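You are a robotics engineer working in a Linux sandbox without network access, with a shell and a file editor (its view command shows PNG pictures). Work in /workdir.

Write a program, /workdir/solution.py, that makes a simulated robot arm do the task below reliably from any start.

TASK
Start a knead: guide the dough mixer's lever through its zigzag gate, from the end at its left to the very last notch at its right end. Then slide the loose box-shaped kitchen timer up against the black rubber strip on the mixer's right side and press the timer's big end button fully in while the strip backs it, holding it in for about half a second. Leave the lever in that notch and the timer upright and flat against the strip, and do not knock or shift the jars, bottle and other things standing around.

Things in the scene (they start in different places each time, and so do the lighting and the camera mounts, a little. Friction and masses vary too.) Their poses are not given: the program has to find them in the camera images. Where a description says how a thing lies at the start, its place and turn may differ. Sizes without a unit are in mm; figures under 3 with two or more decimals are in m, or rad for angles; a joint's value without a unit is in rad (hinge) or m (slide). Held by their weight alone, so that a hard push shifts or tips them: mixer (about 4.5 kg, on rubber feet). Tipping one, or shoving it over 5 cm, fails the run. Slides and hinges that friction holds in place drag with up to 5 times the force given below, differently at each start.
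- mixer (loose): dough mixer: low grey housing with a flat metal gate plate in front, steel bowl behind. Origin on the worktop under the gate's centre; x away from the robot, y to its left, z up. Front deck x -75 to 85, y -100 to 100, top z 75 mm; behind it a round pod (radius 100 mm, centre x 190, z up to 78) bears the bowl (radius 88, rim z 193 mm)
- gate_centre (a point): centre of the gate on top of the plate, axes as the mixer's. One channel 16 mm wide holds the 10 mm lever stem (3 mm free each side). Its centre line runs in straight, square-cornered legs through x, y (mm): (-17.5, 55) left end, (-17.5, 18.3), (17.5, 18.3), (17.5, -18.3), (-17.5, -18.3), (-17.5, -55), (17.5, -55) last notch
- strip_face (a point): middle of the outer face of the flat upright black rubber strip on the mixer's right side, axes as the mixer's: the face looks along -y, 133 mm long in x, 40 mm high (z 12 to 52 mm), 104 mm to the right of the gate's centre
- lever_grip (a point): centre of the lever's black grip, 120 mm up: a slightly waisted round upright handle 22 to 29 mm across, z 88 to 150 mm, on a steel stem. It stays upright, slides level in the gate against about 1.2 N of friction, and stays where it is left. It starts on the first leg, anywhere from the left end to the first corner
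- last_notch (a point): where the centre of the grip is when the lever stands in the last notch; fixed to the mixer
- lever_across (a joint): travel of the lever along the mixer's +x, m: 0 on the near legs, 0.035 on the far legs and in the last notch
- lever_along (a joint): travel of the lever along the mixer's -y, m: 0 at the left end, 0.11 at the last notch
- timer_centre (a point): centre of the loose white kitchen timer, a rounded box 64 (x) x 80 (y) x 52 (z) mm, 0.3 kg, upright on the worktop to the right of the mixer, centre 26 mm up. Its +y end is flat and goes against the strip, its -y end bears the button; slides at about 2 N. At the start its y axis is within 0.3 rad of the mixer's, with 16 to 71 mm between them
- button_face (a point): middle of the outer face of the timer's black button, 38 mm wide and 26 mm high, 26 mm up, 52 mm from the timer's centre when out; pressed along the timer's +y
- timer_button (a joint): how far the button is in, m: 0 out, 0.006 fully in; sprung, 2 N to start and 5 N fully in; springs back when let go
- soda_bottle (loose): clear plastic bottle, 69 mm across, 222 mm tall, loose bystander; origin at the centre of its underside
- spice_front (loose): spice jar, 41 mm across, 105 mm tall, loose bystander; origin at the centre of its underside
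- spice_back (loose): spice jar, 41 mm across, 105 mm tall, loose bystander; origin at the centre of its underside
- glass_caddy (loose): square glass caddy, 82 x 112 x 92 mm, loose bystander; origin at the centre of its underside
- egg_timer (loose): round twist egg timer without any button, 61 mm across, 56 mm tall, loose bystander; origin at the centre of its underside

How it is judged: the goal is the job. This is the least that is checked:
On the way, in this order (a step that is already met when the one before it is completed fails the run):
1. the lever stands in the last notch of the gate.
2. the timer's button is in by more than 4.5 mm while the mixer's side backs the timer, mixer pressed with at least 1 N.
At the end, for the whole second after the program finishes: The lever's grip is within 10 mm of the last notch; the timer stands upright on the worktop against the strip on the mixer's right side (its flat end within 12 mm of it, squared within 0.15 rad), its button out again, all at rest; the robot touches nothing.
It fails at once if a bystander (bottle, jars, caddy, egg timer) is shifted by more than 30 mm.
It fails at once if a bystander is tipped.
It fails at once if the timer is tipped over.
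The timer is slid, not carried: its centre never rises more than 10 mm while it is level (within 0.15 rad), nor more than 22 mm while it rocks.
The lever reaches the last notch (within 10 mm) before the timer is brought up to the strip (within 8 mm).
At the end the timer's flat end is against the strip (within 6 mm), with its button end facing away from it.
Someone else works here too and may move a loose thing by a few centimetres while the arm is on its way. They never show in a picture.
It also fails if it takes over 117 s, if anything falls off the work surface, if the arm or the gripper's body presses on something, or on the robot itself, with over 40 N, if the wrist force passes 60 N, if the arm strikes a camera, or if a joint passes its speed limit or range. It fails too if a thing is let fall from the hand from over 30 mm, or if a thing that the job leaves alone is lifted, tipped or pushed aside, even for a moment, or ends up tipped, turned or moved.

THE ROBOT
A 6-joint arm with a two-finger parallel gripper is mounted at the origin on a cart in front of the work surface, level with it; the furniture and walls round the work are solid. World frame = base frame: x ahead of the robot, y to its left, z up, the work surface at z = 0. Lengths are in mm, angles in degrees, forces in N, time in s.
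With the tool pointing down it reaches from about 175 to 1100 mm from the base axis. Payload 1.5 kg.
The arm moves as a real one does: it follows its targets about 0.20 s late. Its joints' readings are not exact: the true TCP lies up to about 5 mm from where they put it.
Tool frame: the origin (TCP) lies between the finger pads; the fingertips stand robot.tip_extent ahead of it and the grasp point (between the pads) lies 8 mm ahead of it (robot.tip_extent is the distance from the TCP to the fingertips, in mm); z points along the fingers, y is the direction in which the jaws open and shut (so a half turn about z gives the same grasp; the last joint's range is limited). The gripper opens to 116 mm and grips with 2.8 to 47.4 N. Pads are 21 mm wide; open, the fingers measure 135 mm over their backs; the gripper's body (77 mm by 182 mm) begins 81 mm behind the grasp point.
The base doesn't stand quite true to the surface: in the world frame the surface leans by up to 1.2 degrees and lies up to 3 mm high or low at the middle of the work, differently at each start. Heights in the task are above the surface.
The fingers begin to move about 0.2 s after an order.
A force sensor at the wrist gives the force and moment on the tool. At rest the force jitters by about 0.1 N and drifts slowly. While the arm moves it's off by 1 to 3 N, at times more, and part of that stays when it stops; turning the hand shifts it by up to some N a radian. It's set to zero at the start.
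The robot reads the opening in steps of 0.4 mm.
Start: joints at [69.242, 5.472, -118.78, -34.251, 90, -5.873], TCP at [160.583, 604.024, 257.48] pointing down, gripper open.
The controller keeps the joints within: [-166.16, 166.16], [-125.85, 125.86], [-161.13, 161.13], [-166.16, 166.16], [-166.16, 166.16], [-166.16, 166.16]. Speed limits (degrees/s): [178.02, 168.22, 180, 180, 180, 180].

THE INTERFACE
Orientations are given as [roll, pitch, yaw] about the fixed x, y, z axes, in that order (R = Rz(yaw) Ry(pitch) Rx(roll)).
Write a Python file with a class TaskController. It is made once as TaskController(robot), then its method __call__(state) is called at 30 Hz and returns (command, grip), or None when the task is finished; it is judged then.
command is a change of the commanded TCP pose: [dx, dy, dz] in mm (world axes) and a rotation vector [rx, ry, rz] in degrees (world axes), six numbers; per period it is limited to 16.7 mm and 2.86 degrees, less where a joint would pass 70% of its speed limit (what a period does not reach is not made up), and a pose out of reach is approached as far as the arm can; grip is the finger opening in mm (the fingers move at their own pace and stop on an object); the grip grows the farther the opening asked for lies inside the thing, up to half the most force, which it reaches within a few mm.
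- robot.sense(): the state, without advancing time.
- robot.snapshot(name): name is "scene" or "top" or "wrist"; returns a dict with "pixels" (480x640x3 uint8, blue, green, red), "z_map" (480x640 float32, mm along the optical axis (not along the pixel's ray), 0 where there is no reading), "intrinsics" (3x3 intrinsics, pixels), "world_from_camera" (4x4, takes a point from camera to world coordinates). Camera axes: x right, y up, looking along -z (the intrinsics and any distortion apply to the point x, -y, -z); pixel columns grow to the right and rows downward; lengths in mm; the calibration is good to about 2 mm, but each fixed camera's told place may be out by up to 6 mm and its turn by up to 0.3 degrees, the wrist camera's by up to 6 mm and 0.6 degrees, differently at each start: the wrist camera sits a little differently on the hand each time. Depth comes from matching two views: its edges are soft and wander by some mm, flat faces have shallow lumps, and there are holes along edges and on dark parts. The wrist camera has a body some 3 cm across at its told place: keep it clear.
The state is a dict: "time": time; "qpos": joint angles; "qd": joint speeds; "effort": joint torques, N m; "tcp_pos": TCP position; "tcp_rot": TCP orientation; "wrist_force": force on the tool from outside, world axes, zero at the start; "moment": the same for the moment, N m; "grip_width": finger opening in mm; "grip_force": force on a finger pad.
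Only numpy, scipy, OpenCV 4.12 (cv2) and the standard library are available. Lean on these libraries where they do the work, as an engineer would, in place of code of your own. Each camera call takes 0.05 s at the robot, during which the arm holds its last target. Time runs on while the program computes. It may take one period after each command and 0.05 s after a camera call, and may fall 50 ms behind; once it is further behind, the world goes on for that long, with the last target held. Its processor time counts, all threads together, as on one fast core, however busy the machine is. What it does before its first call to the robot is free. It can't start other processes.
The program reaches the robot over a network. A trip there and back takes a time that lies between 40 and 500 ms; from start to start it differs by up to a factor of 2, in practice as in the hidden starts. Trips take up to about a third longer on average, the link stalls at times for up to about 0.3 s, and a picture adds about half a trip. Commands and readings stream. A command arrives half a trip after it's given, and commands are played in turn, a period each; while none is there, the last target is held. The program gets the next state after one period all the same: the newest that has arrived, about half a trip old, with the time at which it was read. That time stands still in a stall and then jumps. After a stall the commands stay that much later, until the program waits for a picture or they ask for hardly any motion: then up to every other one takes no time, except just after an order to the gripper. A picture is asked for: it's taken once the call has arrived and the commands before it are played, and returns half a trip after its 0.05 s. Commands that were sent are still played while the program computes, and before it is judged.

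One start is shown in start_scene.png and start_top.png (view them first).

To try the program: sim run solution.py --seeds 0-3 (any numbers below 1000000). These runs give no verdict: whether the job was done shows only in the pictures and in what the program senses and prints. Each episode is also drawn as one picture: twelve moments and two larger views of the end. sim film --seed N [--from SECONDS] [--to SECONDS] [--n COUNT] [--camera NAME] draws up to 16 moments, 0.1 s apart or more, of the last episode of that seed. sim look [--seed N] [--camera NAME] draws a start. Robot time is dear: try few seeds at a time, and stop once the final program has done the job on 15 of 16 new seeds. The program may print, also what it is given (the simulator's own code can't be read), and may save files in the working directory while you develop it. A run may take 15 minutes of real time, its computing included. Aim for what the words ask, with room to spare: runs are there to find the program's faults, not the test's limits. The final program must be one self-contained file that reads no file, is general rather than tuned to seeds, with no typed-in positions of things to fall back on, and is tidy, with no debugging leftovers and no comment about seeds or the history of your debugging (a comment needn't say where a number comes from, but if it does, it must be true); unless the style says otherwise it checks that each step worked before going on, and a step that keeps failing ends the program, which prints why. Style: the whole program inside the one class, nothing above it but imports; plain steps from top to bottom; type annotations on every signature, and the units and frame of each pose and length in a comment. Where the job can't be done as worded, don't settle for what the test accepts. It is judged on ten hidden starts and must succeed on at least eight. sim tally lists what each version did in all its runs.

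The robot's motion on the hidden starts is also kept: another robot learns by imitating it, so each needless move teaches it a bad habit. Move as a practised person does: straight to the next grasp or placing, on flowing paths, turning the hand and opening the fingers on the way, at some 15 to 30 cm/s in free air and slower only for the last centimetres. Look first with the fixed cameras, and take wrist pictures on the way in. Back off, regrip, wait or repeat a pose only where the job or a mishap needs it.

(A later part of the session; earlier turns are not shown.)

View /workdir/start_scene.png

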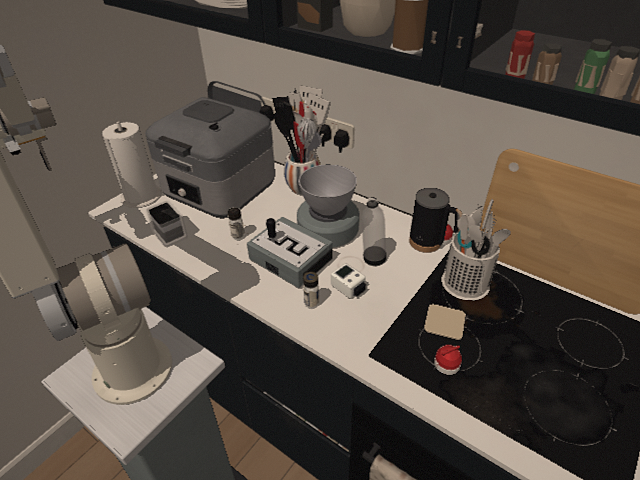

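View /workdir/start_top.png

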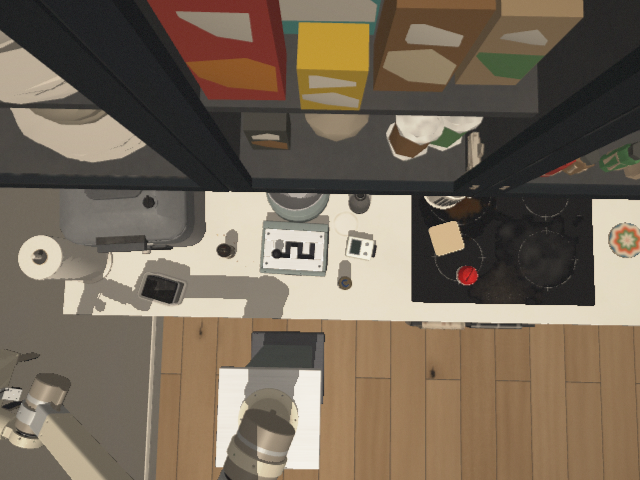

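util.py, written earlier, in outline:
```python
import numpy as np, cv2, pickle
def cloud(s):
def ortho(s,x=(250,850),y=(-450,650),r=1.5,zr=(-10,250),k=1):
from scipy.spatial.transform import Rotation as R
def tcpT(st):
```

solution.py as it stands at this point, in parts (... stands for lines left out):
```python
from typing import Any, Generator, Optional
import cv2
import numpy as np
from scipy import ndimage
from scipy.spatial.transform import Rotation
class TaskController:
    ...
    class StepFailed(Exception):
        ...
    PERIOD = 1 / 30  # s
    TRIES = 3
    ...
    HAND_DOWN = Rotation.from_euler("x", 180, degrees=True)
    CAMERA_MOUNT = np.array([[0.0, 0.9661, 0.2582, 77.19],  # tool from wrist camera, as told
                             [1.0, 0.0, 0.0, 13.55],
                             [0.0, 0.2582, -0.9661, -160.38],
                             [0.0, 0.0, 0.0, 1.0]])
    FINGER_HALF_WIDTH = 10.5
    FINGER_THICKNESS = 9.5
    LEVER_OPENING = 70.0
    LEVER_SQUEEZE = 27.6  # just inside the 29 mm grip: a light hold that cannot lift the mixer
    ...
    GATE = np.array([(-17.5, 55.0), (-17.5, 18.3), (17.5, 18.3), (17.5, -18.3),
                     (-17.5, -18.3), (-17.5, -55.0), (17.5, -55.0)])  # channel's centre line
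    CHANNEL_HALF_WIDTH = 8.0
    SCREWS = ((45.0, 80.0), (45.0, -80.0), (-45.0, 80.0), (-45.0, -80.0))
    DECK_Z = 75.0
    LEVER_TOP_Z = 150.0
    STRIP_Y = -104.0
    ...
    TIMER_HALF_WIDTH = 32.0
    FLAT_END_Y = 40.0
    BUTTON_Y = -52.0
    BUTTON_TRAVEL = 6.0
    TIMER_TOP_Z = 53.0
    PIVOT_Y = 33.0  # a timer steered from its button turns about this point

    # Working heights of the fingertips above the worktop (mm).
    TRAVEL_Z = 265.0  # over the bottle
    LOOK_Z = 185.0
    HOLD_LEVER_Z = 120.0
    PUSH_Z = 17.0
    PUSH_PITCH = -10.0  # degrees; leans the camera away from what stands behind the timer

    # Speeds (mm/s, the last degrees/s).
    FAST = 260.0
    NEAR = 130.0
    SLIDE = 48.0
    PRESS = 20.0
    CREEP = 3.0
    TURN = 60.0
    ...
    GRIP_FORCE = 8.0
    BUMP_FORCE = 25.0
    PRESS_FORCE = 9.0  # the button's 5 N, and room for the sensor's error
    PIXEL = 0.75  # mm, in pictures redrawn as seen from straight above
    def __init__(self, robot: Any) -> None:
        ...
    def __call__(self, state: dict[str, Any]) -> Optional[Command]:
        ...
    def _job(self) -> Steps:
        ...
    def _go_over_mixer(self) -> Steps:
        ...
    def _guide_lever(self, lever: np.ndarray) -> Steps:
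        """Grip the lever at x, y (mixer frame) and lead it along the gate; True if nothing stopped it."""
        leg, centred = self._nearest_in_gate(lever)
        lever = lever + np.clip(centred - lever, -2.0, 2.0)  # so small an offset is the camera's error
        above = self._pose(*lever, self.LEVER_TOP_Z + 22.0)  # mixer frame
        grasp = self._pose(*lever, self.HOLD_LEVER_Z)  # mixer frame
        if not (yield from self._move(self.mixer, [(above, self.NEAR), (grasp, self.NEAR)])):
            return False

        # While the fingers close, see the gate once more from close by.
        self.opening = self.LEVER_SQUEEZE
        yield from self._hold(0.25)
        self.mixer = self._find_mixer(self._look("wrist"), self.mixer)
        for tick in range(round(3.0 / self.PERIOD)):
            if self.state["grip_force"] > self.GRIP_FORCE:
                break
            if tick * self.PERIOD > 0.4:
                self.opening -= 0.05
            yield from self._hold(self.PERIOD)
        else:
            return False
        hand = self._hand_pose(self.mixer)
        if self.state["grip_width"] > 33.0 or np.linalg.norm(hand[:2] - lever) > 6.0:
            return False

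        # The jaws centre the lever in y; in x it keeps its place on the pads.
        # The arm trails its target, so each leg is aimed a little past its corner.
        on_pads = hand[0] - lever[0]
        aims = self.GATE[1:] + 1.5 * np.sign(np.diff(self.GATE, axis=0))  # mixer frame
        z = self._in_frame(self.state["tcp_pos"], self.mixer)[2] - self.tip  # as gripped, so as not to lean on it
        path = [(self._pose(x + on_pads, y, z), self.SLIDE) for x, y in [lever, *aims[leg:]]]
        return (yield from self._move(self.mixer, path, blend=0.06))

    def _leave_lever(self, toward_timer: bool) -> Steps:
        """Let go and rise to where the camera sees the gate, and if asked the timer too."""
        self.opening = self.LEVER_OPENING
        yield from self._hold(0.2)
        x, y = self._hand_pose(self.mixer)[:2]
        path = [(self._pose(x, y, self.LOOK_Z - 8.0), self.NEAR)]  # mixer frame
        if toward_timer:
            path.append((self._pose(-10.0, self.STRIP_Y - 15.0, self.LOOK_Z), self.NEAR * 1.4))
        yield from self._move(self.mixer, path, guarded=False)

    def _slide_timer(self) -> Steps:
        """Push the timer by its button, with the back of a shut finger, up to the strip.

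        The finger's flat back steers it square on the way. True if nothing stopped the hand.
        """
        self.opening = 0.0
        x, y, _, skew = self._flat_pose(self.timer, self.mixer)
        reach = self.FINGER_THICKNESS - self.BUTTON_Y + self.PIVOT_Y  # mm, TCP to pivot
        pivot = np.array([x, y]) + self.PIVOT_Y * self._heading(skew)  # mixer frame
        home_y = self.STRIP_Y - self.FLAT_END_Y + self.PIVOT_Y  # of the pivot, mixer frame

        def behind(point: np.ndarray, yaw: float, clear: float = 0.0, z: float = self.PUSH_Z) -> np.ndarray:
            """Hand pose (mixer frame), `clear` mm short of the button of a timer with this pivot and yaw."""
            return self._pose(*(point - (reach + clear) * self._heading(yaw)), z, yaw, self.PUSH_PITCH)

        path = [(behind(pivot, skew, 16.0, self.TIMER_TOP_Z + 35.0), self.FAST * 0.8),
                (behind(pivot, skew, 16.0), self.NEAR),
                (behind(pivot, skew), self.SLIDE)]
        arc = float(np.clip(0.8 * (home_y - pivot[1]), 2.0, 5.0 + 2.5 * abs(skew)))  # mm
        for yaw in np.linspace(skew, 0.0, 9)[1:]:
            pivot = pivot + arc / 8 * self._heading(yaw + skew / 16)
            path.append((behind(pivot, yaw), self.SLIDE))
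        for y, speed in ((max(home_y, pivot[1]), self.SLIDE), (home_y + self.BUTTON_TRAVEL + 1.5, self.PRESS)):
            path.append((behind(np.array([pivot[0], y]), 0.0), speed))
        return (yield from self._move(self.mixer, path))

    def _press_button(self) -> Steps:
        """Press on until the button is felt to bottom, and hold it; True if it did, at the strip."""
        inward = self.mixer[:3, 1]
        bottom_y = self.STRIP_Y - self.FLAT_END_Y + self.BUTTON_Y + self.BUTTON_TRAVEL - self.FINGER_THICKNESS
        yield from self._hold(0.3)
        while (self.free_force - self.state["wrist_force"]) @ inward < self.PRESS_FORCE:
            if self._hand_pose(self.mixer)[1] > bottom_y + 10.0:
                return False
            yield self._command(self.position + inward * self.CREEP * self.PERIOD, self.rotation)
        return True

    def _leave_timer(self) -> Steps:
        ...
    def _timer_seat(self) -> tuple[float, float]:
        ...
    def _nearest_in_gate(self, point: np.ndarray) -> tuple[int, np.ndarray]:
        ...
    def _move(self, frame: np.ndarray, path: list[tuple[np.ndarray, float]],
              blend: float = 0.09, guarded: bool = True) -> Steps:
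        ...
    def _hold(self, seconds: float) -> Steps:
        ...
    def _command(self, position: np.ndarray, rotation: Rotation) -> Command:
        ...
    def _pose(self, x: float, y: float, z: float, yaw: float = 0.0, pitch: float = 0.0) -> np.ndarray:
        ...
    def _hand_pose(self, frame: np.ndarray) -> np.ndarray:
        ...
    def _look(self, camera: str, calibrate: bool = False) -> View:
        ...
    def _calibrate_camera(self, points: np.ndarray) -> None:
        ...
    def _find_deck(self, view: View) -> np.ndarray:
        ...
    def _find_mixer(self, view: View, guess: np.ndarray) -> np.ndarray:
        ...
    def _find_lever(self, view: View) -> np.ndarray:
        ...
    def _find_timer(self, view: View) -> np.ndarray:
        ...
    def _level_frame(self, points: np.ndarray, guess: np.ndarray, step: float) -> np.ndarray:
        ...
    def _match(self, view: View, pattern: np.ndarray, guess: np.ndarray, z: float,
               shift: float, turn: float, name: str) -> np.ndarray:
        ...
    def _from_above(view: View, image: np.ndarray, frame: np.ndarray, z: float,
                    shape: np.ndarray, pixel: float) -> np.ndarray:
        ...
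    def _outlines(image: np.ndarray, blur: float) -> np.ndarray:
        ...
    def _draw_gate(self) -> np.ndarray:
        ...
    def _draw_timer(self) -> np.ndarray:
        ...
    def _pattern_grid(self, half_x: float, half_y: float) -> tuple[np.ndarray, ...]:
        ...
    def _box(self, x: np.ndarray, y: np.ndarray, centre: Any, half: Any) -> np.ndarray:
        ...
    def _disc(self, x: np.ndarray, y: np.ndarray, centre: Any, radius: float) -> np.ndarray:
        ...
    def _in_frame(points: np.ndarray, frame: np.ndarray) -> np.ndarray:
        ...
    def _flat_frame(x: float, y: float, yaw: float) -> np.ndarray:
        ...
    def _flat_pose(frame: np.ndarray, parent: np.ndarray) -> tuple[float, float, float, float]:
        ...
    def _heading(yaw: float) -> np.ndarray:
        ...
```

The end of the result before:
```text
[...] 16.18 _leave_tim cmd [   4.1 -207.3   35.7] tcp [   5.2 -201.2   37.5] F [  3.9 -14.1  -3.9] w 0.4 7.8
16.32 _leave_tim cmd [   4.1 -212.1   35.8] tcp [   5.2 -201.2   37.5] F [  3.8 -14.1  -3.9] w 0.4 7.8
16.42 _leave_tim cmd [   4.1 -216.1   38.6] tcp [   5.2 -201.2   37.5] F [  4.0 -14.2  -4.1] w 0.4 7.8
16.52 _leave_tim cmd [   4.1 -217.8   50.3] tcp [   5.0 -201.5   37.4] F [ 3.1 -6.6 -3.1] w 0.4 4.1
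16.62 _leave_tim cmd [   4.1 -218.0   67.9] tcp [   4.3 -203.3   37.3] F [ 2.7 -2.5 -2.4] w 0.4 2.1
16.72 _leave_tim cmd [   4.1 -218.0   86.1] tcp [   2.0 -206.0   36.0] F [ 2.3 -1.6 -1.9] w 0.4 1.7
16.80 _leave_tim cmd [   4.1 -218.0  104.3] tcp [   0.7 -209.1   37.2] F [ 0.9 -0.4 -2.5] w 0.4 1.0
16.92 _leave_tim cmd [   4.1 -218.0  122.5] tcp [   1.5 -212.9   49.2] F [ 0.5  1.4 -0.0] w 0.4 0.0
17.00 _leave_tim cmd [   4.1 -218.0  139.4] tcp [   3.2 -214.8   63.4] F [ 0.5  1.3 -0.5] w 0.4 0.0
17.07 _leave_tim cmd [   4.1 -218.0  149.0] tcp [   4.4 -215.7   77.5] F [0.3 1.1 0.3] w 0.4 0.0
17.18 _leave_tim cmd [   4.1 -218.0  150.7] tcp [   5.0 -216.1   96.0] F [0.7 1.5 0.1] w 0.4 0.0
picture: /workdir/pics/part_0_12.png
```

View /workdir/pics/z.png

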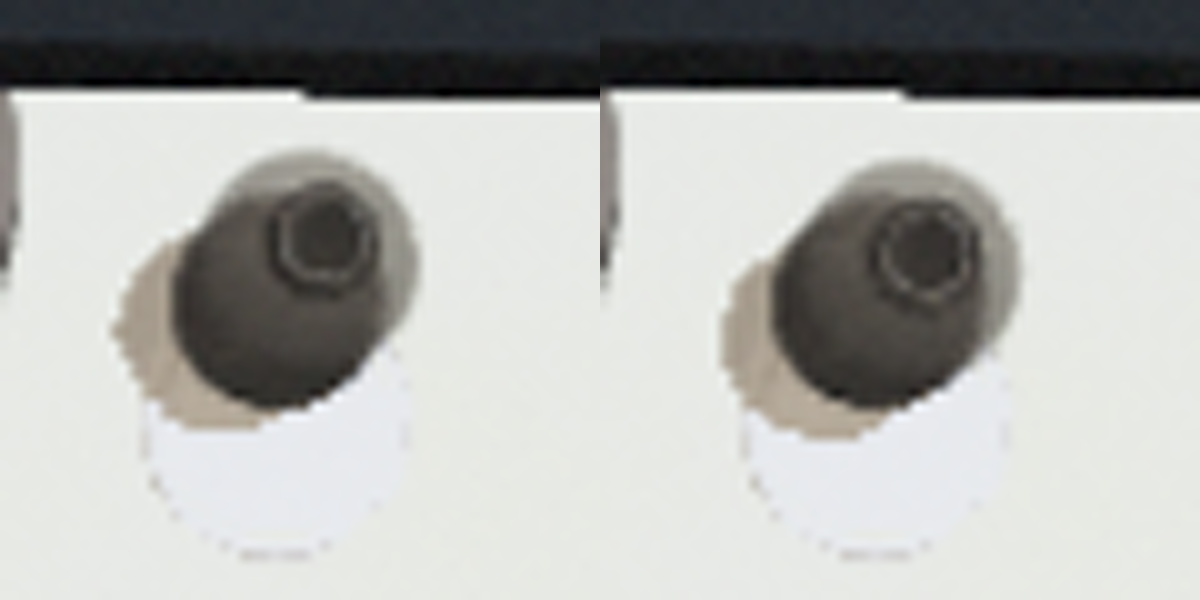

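```bash
cd /workdir; sim film --seed 12 --from 0 --to 0.9 --n 4 --camera top; sim film --seed 12 --from 9 --to 12 --n 4 --camera top;  sim film --seed 12 --from 13 --to 19 --n 4 --camera top; python3 -c "
import cv2,glob
for f in sorted(glob.glob('pics/part*')): print(f,cv2.imread(f).shape)"
```

View /workdir/pics/part_0_12.png

```text
picture: /workdir/pics/part_1_12.png
picture: /workdir/pics/part_2_12.png
picture: /workdir/pics/part_3_12.png
pics/part_0_12.png (675, 1200, 3)
pics/part_1_12.png (900, 1200, 3)
pics/part_2_12.png (900, 1200, 3)
pics/part_3_12.png (900, 1200, 3)
```

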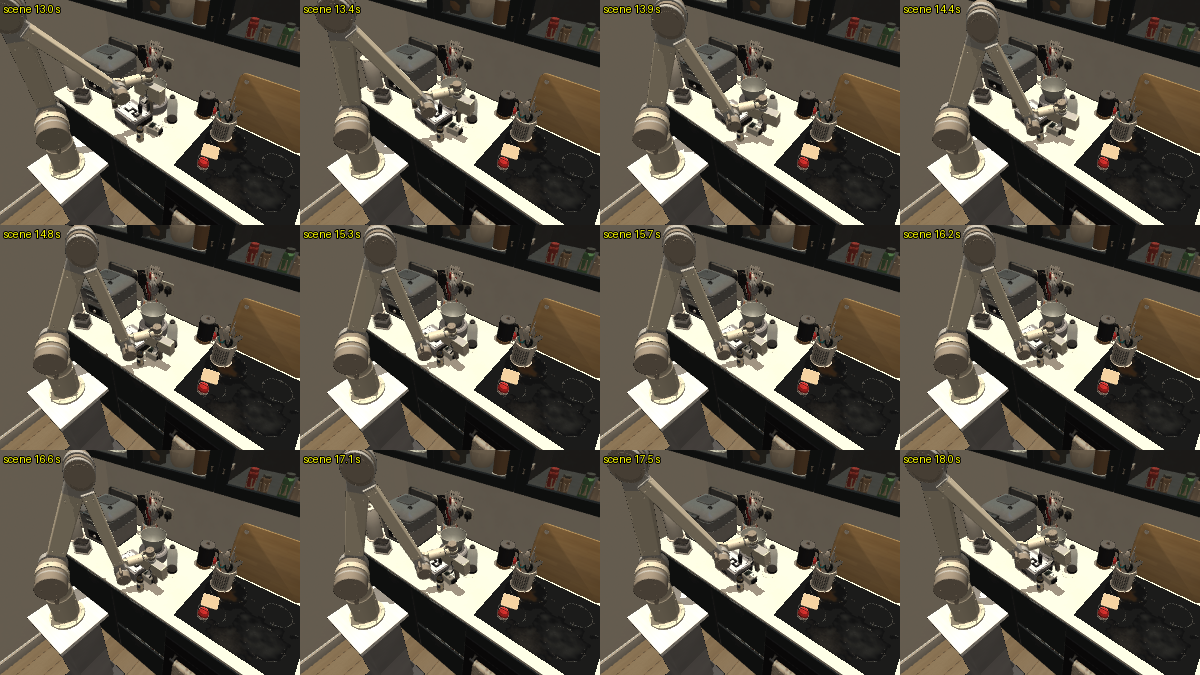

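```bash
cd /workdir; python3 -c "
import cv2,numpy as np
rows=[]
for k in (1,2,3):
    im=cv2.imread(f'pics/part_{k}_12.png')
    rows.append(np.hstack([cv2.resize(im[i*450+165:i*450+275,j*600+290:j*600+380],None,fx=4.5,fy=4.5,interpolation=cv2.INTER_CUBIC) for i in (0,1) for j in (0,1)]))
cv2.imwrite('pics/z.png',np.vstack(rows))"
```

View /workdir/pics/z.png

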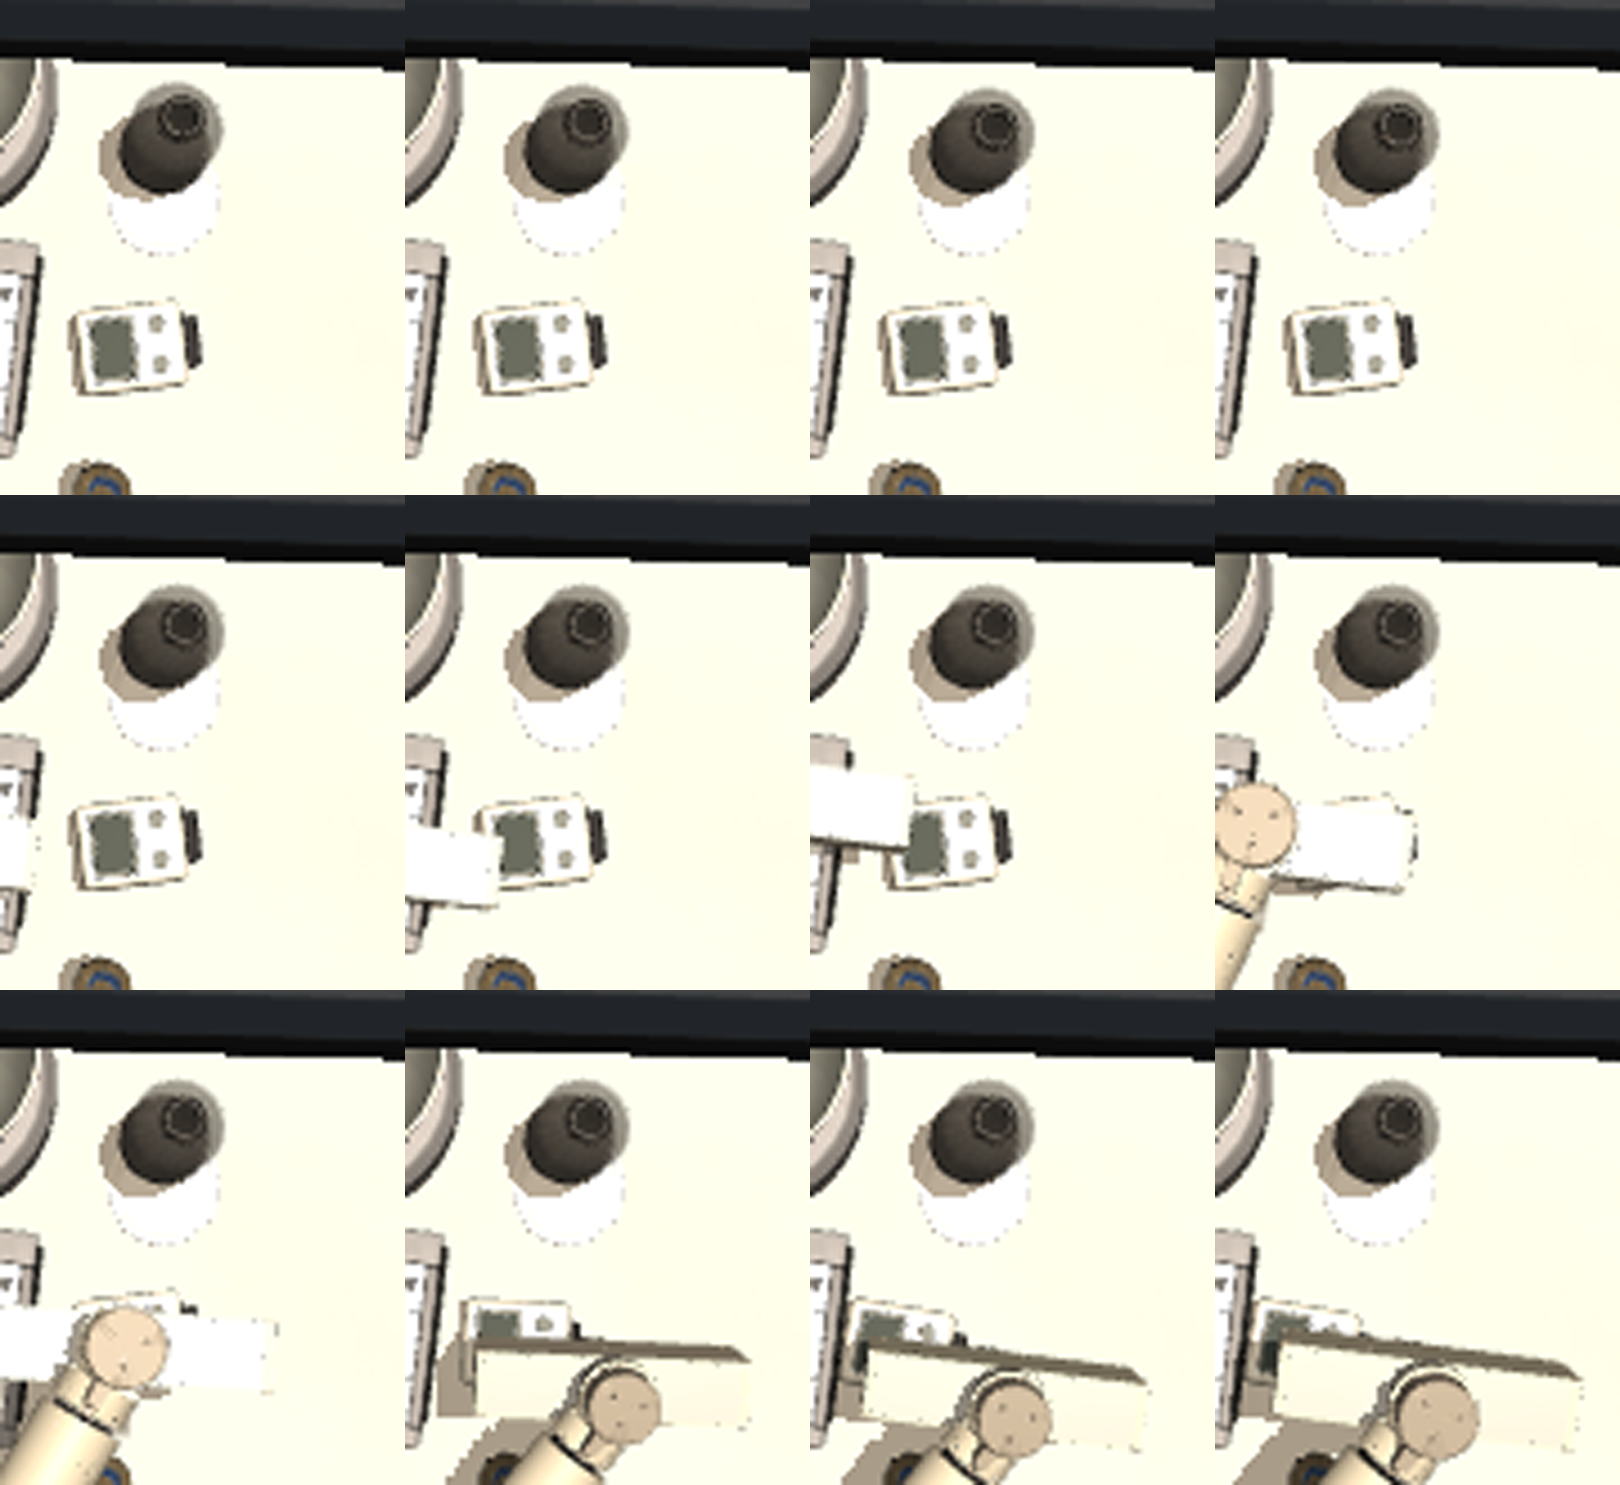

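```bash
cd /workdir; cat > sl.py <<'E'
from util import *
import sys
np.set_printoptions(precision=1,suppress=True,linewidth=220,floatmode='fixed')
for f in sys.argv[1:]:
    d=pickle.load(open(f,'rb'));L=d['log'];ph=np.array([l[3] for l in L]);k=np.where(ph=='_slide_timer')[0][0];L=L[k:]
    F=np.array([l[0]['wrist_force']@l[4][:3,:3] for l in L]);gf=np.array([l[0]['grip_force'] for l in L]);P=np.array([(l[0]['tcp_pos']-l[4][:3,3])@l[4][:3,:3] for l in L])
    i=np.where((gf>.3)&(P[:,2]<50))[0][0];j=np.where(gf>3.5)[0][0];F0=F[i-6:i-2].mean(0);s=np.linspace(i-2,j,14).astype(int)
    print(f);print('  y ',P[s,1]);print('  z ',P[s,2]);print('  2g',2*gf[s]);print('  Fy',(F0-F[s])[:,1]);print('  Fz',(F[s]-F0)[:,2])
E
python3 sl.py runs/*
```

```text
runs/r490_-21.pkl
  y  [-243.0 -239.6 -235.4 -233.6 -229.7 -226.6 -224.3 -220.4 -218.2 -214.3 -209.9 -206.7 -204.9 -201.8]
  z  [38.9 37.9 36.6 36.2 36.1 36.1 36.0 35.9 35.9 35.9 35.8 35.8 35.8 36.1]
  2g [0.0 2.6 4.3 4.6 4.3 4.0 3.9 3.9 3.9 4.2 4.0 3.5 3.6 7.4]
  Fy [-0.3  2.1  2.9  3.6  3.9  3.6  4.0  3.6  3.2  3.7  3.5  2.8  2.7  6.8]
  Fz [ 0.3  1.4  3.3  3.3  3.3  2.9  2.3  2.6  2.8  2.8  2.3  1.4  0.2 -2.1]
runs/r505_-124.pkl
  y  [-243.4 -238.2 -232.9 -228.8 -223.7 -222.9 -216.5 -210.4 -206.6 -202.7 -201.2 -198.8 -198.8 -198.8]
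  z  [35.8 35.0 35.5 35.8 35.8 35.8 35.8 35.9 36.2 36.4 36.6 36.7 36.9 36.9]
  2g [0.0 1.9 1.3 1.3 1.4 1.4 1.4 1.4 1.4 3.1 3.8 5.0 6.7 7.2]
  Fy [0.0 2.0 1.0 1.0 1.0 1.2 0.8 0.9 0.9 2.6 3.2 4.4 6.3 6.8]
  Fz [-0.2 -0.9 -0.5 -1.1 -1.0 -0.9 -0.8 -0.4 -0.8 -2.1 -2.4 -2.5 -2.8 -2.6]
runs/r517_-157.pkl
  y  [-243.9 -238.9 -236.8 -234.9 -227.8 -224.7 -220.6 -216.1 -213.2 -209.2 -205.4 -204.4 -203.1 -201.4]
  z  [38.3 36.7 36.3 36.0 35.8 35.8 35.8 35.7 35.7 35.7 36.0 36.1 36.3 36.6]
  2g [0.0 3.0 3.9 4.0 3.3 2.0 2.7 2.4 2.2 1.2 3.0 3.5 4.2 8.5]
  Fy [-0.3  2.5  3.4  3.5  3.0  1.9  2.6  2.2  2.8  1.4  2.9  3.5  4.3  8.7]
  Fz [-0.1  2.2  3.5  3.4  2.1  1.6  0.8  0.4 -0.6 -1.1 -1.7 -1.9 -2.4 -2.9]
runs/r547_-156.pkl
  y  [-243.3 -235.8 -232.7 -226.8 -223.3 -219.5 -215.4 -215.4 -215.4 -205.7 -203.7 -202.5 -202.3 -201.8]
  z  [38.3 35.0 34.9 35.0 35.6 35.9 36.2 36.2 36.2 36.4 36.5 36.6 36.6 36.8]
  2g [0.0 2.6 4.0 2.6 2.3 2.4 2.0 2.0 2.0 3.2 4.1 4.7 4.8 8.2]
  Fy [-0.2  1.6  3.2  2.1  1.6  1.4  1.4  1.4  1.4  2.4  3.3  4.2  4.3  7.3]
  Fz [-0.3  1.2  0.1 -1.1 -1.4 -1.4 -1.1 -1.1 -1.1 -2.9 -3.7 -3.7 -3.7 -4.5]
runs/r548_-82.pkl
  y  [-276.8 -268.7 -263.3 -255.8 -249.5 -246.2 -237.6 -231.5 -223.5 -214.9 -207.6 -203.1 -200.5 -199.0]
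  z  [37.2 34.5 34.9 36.2 36.4 36.4 36.5 36.4 36.5 36.5 36.5 36.5 36.7 36.8]
  2g [0.0 2.6 1.4 1.4 1.4 1.4 1.4 1.4 1.4 1.4 1.4 3.0 4.3 7.1]
  Fy [-0.3  2.5  1.0  1.3  0.7  0.7  0.6  0.9  0.6  0.7  0.4  2.1  3.6  6.6]
  Fz [ 0.3 -0.1 -0.5 -0.9 -0.7 -0.7 -0.9 -0.9 -1.0 -0.9 -0.8 -1.8 -2.3 -2.9]
runs/r576_-119.pkl
  y  [-239.9 -236.1 -233.7 -228.6 -225.9 -220.5 -218.1 -212.2 -209.8 -206.4 -204.8 -202.4 -201.2 -200.2]
  z  [38.6 37.5 37.1 36.6 36.5 36.5 36.5 36.4 36.4 36.4 36.4 36.4 36.3 36.4]
  2g [0.0 2.8 4.0 5.4 5.4 5.2 5.3 5.2 5.2 5.2 5.2 5.1 5.1 7.9]
  Fy [0.2 2.3 3.9 5.3 5.2 4.6 4.6 5.5 4.7 4.8 4.4 4.5 4.5 7.5]
  Fz [0.2 2.4 3.9 4.6 4.5 4.6 4.8 4.8 4.6 4.4 4.3 4.3 4.4 2.0]
```

```bash
cd /workdir; python3 -c "
from util import *
import glob
ims=[]
for f in sorted(glob.glob('data/p*'))+['data/s0.pkl','data/s1.pkl']:
    d=pickle.load(open(f,'rb'));S=[]
    for n in ('top','scene'):
        P,ok=cloud(d[n]);p=P[ok]
        for lo,hi,c in ((35,90,(255,120,0)),(90,170,(0,255,0)),(170,330,(0,0,255))):
            q=p[(p[:,2]>lo)&(p[:,2]<hi)];S.append((-q[:,1],q[:,0],c))
    ims.append(plot(S,(-300,700),(300,900),.8,100))
cv2.imwrite('pics/z.png',np.vstack([np.hstack(ims[i:i+2]) for i in (2,4,6)]))"
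```

View /workdir/pics/z.png

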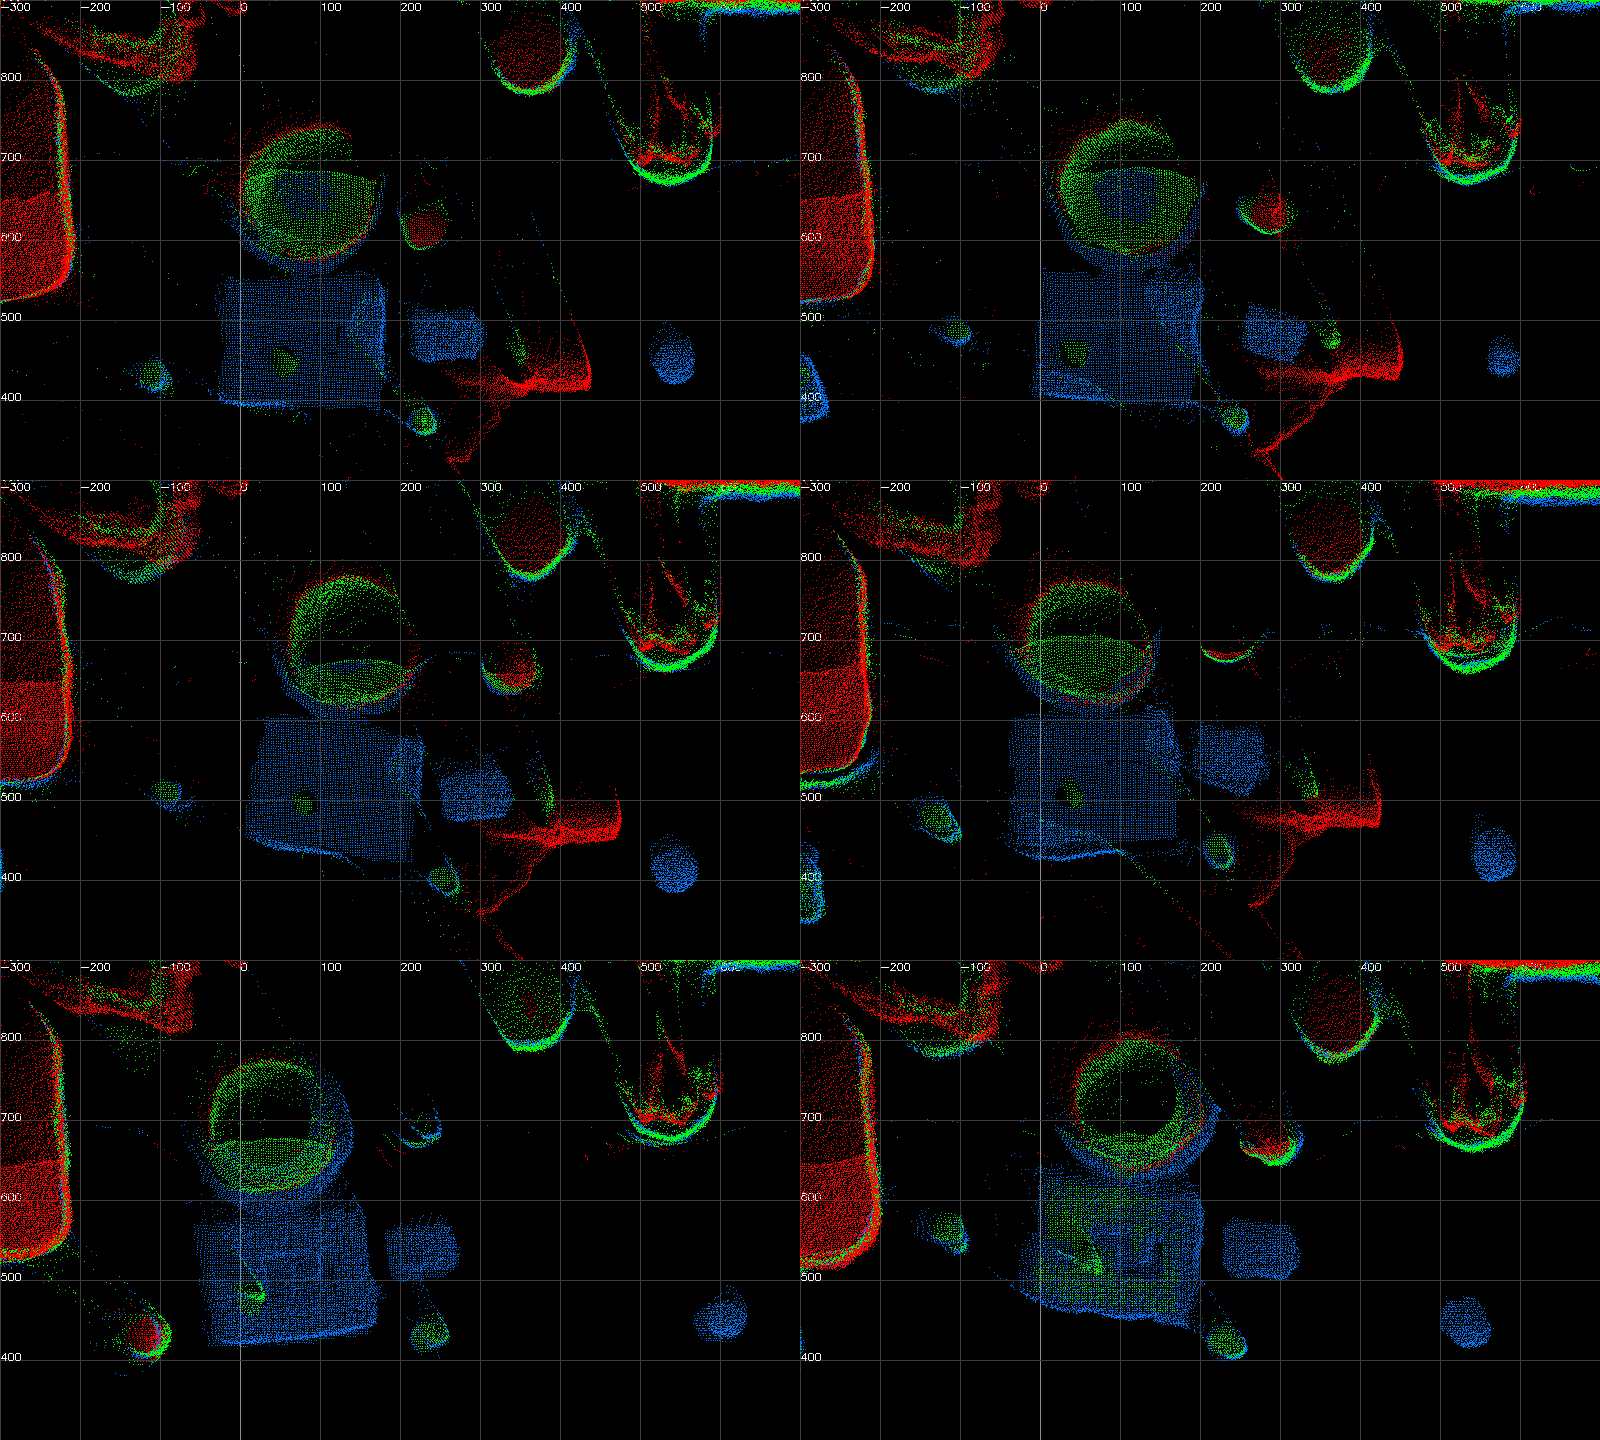

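```bash
cd /workdir; python3 - <<'E'
s=open('solution.py').read()
def rep(a,b):
    global s
    assert s.count(a)==1,a
    s=s.replace(a,b)
rep("""        return (yield from self._move(self.mixer, path, blend=0.06))
""","""        if not (yield from self._move(self.mixer, path, blend=0.06)):
            return False
        yield from self._hold(0.27)  # the arm arrives before the fingers let go
        return True
""")
rep("""        yield from self._hold(0.2)
        x, y = self._hand_pose""","""        yield from self._hold(0.07)
        x, y = self._hand_pose""")
rep("""        path = [(behind(pivot, skew, 16.0, self.TIMER_TOP_Z + 35.0), self.FAST * 0.8),
                (behind(pivot, skew, 16.0), self.NEAR),
                (behind(pivot, skew), self.SLIDE)]
""","""        # The finger meets the button while rising a little. Sinking, it would press the timer
        # onto the worktop, and the added friction would push the button in before the strip backs it.
        path = [(behind(pivot, skew, 22.0, self.TIMER_TOP_Z + 35.0), self.FAST * 0.8),
                (behind(pivot, skew, 22.0, self.PUSH_Z - 2.5), self.NEAR),
                (behind(pivot, skew, 3.0, self.PUSH_Z - 2.5), self.SLIDE)]
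""")
rep("""        for yaw in np.linspace(skew, 0.0, 9)[1:]:
            pivot = pivot + arc / 8 * self._heading(yaw + skew / 16)
            path.append((behind(pivot, yaw), self.SLIDE))
""","""        for eighth in range(1, 9):
            pivot = pivot + arc / 8 * self._heading(skew * (8.5 - eighth) / 8)
            below = max(0.0, 2.0 - 0.2 * arc * eighth / 8)  # mm
            path.append((behind(pivot, skew * (8 - eighth) / 8, 0.0, self.PUSH_Z - below), self.SLIDE))
""")
rep("5.0 + 2.5 * abs(skew)","10.0 + 2.2 * abs(skew)")
rep("PUSH_Z = 17.0","PUSH_Z = 18.5")
rep("""        yield from self._hold(0.3)
        while (self.free_force - self.state["wrist_force"]) @ inward < self.PRESS_FORCE:
            if self._hand_pose(self.mixer)[1] > bottom_y + 10.0:
                return False
            yield self._command(self.position + inward * self.CREEP * self.PERIOD, self.rotation)
        return True
""","""        for tick in range(round(3.0 / self.PERIOD)):
            if (self.free_force - self.state["wrist_force"]) @ inward > self.PRESS_FORCE:
                return True
            speed = self.CREEP if tick * self.PERIOD > 0.2 else 0.0
            yield self._command(self.position + inward * speed * self.PERIOD, self.rotation)
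        return False
""")
rep("""        bottom_y = self.STRIP_Y - self.FLAT_END_Y + self.BUTTON_Y + self.BUTTON_TRAVEL - self.FINGER_THICKNESS
""","")
rep("self.BUTTON_TRAVEL + 1.5","self.BUTTON_TRAVEL + 2.0")
open('solution.py','w').write(s)
E
rm runs/*; cat solution.py dbg_tail.py > dbg.py; sim run dbg.py --seeds 12,13,15,9 | grep -v -e drawn -e moved; python3 summ.py runs/*; python3 sl.py runs/*
```

```text
seed 12: ran (19.35 s)
  peaks (forces smoothed over 0.04 s; joint_speed as a share of its limit): {'wrist_N': 18.16, 'joint_speed': 0.2}
  printed:
       lever [-16.   42.9]
       lever [ 17.  -56.4]
    12.0 timer [  18.3 -177.7   -0.1   13.7] 0.78
    17.3 timer [   6.9 -146.1    0.2   -1.2] 0.83
    Done: lever 1.5 mm from the last notch, button pressed, timer 2.1 mm from the strip, -1.2 degrees askew.
    runs/r490_-21.pkl
seed 13: ran (21.24 s)
  peaks (forces smoothed over 0.04 s; joint_speed as a share of its limit): {'wrist_N': 13.8, 'joint_speed': 0.21}
  printed:
       lever [-16.8  50.9]
       lever [ 13. -55.]
    12.9 timer [  28.6 -179.4    0.1   14.4] 0.76
    18.7 timer [  18.7 -147.4   -1.5   -0.3] 0.8
    Done: lever 4.5 mm from the last notch, button pressed, timer 3.4 mm from the strip, -0.3 degrees askew.
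    runs/r505_-124.pkl
seed 15: ran (20.2 s)
  peaks (forces smoothed over 0.04 s; joint_speed as a share of its limit): {'wrist_N': 14.14, 'joint_speed': 0.19}
  printed:
       lever [-16.8  34.1]
       lever [ 16.1 -57.3]
    12.7 timer [  17.2 -175.     0.    -1.6] 0.87
    17.9 timer [  19.5 -146.2   -0.    -1.2] 0.81
    Done: lever 2.8 mm from the last notch, button pressed, timer 2.2 mm from the strip, -1.2 degrees askew.
    runs/r576_-119.pkl
seed 9: ran (19.96 s, 0.05 s of it while the program computed)
  peaks (forces smoothed over 0.04 s; joint_speed as a share of its limit): {'wrist_N': 19.07, 'joint_speed': 0.2}
  printed:
       lever [-16.4  29.5]
       lever [ 13.1 -57.6]
    12.3 timer [  28.7 -167.2   -0.   -16.2] 0.95
    17.7 timer [  37.8 -144.4   -0.4   -2. ] 0.91
    Done: lever 5.1 mm from the last notch, button pressed, timer 0.4 mm from the strip, -2.0 degrees askew.
    runs/r519_-68.pkl
4 run
runs/r490_-21.pkl T 17.3 grip 11.5 minclear -0.2 drag 3.6 Fmin [-5.7 -2.7 -1.9] Fmax [ 5.6  2.4 16.5] end [ 18.1 -54.8]
    press peak 17.1 held 0.67 ymax -201.0 Fx -0.9 Fz range [-6.5  1.5] min tcp z 35.0
    timer at start [  18.0 -176.9    0.3   13.6] at look [  18.3 -177.7   -0.1   13.7]
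runs/r505_-124.pkl T 18.7 grip 11.5 minclear 0.2 drag 5.8 Fmin [-4.5  1.6 -0.2] Fmax [11.1  5.4 12.8] end [ 14.5 -55.4]
    press peak 12.3 held 0.79 ymax -199.4 Fx -0.2 Fz range [-4.9  0.5] min tcp z 33.5
    timer at start [  28.1 -180.7    1.7   13.9] at look [  28.6 -179.4    0.1   14.4]
runs/r519_-68.pkl T 17.7 grip 11.5 minclear -0.9 drag 5.4 Fmin [-4.8 -1.5 -7.8] Fmax [16.7  6.4 11.4] end [ 13.5 -57.1]
    press peak 11.7 held 0.68 ymax -199.6 Fx 3.6 Fz range [-2.3  2.5] min tcp z 36.1
    timer at start [  29.2 -166.0   -0.4  -16.1] at look [  28.7 -167.2   -0.0  -16.2]
runs/r576_-119.pkl T 17.9 grip 11.5 minclear -0.4 drag 4.0 Fmin [-3.0  0.8  1.0] Fmax [6.5 7.2 9.6] end [ 15.9 -58.4]
    press peak 14.5 held 0.83 ymax -200.5 Fx 2.0 Fz range [-4.3  1.6] min tcp z 34.2
    timer at start [  17.4 -173.8    1.1   -1.9] at look [  17.2 -175.0    0.0   -1.6]
runs/r490_-21.pkl
  y  [-244.8 -239.9 -235.9 -232.3 -228.7 -226.7 -223.3 -219.8 -217.3 -214.4 -209.4 -206.0 -203.7 -201.8]
  z  [36.7 35.0 35.2 36.3 37.1 37.2 37.2 37.2 37.2 37.1 37.3 37.5 37.7 38.0]
  2g [0.0 2.6 1.3 1.9 1.6 1.6 1.6 1.6 1.6 1.7 1.6 3.0 4.1 8.6]
  Fy [-0.2  2.1  0.3  2.3  1.7  1.4  1.6  2.0  1.4  1.3  1.5  3.3  4.2  8.7]
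  Fz [-0.2  1.6 -0.8 -1.1 -1.1 -1.2 -1.5 -1.2 -1.7 -1.3 -1.1 -3.3 -3.6 -4.7]
runs/r505_-124.pkl
  y  [-244.6 -240.7 -237.4 -233.7 -230.3 -227.8 -222.4 -217.5 -214.9 -208.8 -205.9 -202.5 -200.7 -199.4]
  z  [33.6 34.1 35.8 37.2 37.8 37.9 38.0 38.0 37.9 37.9 37.9 38.1 38.1 38.4]
  2g [0.0 1.3 1.3 1.1 1.1 1.1 1.2 1.2 1.2 1.2 1.2 3.6 4.5 8.6]
  Fy [-0.3  2.1  1.7  1.2  1.3  0.8  1.0  0.9  0.8  1.3  0.6  3.3  4.3  8.5]
  Fz [-0.5  0.0 -0.6 -0.9 -0.9 -0.6 -0.9 -0.9 -0.9 -0.5 -1.0 -2.6 -2.7 -3.7]
runs/r519_-68.pkl
  y  [-232.2 -226.9 -223.5 -221.6 -219.6 -216.1 -214.0 -211.9 -209.3 -206.0 -205.1 -202.6 -201.1 -199.6]
  z  [37.2 37.3 37.1 36.9 37.4 38.7 38.9 38.9 38.7 38.6 38.6 38.6 38.5 37.8]
  2g [ 0.0  2.2  2.5  3.3  0.0  1.2  1.2  1.3  1.4  2.4  2.7  3.7  4.3 12.3]
  Fy [ 0.4  2.5  2.8  3.6  0.8  2.3  2.0  2.6  2.4  3.2  3.7  4.6  5.1 13.0]
  Fz [ 0.2 -0.1  2.2  2.2 -0.2 -0.0 -0.4 -0.4 -0.4 -0.8 -0.7 -1.2 -0.7 -1.0]
runs/r576_-119.pkl
  y  [-240.2 -235.7 -232.9 -229.9 -225.2 -222.4 -217.9 -213.3 -210.2 -207.9 -204.6 -203.2 -201.9 -200.6]
  z  [35.0 34.2 34.7 35.8 37.1 37.5 37.8 37.9 37.9 37.9 38.0 38.0 38.1 38.2]
  2g [0.0 2.5 2.2 2.0 1.3 1.3 1.3 1.3 1.1 1.3 3.1 3.8 4.4 7.8]
  Fy [0.1 2.2 2.2 2.3 0.7 1.6 2.0 1.1 1.0 0.7 2.7 3.6 4.3 8.0]
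  Fz [-0.3 -1.0 -1.6 -1.3 -1.1 -1.1 -1.0 -1.2 -1.4 -1.4 -3.1 -3.2 -3.4 -4.2]
```

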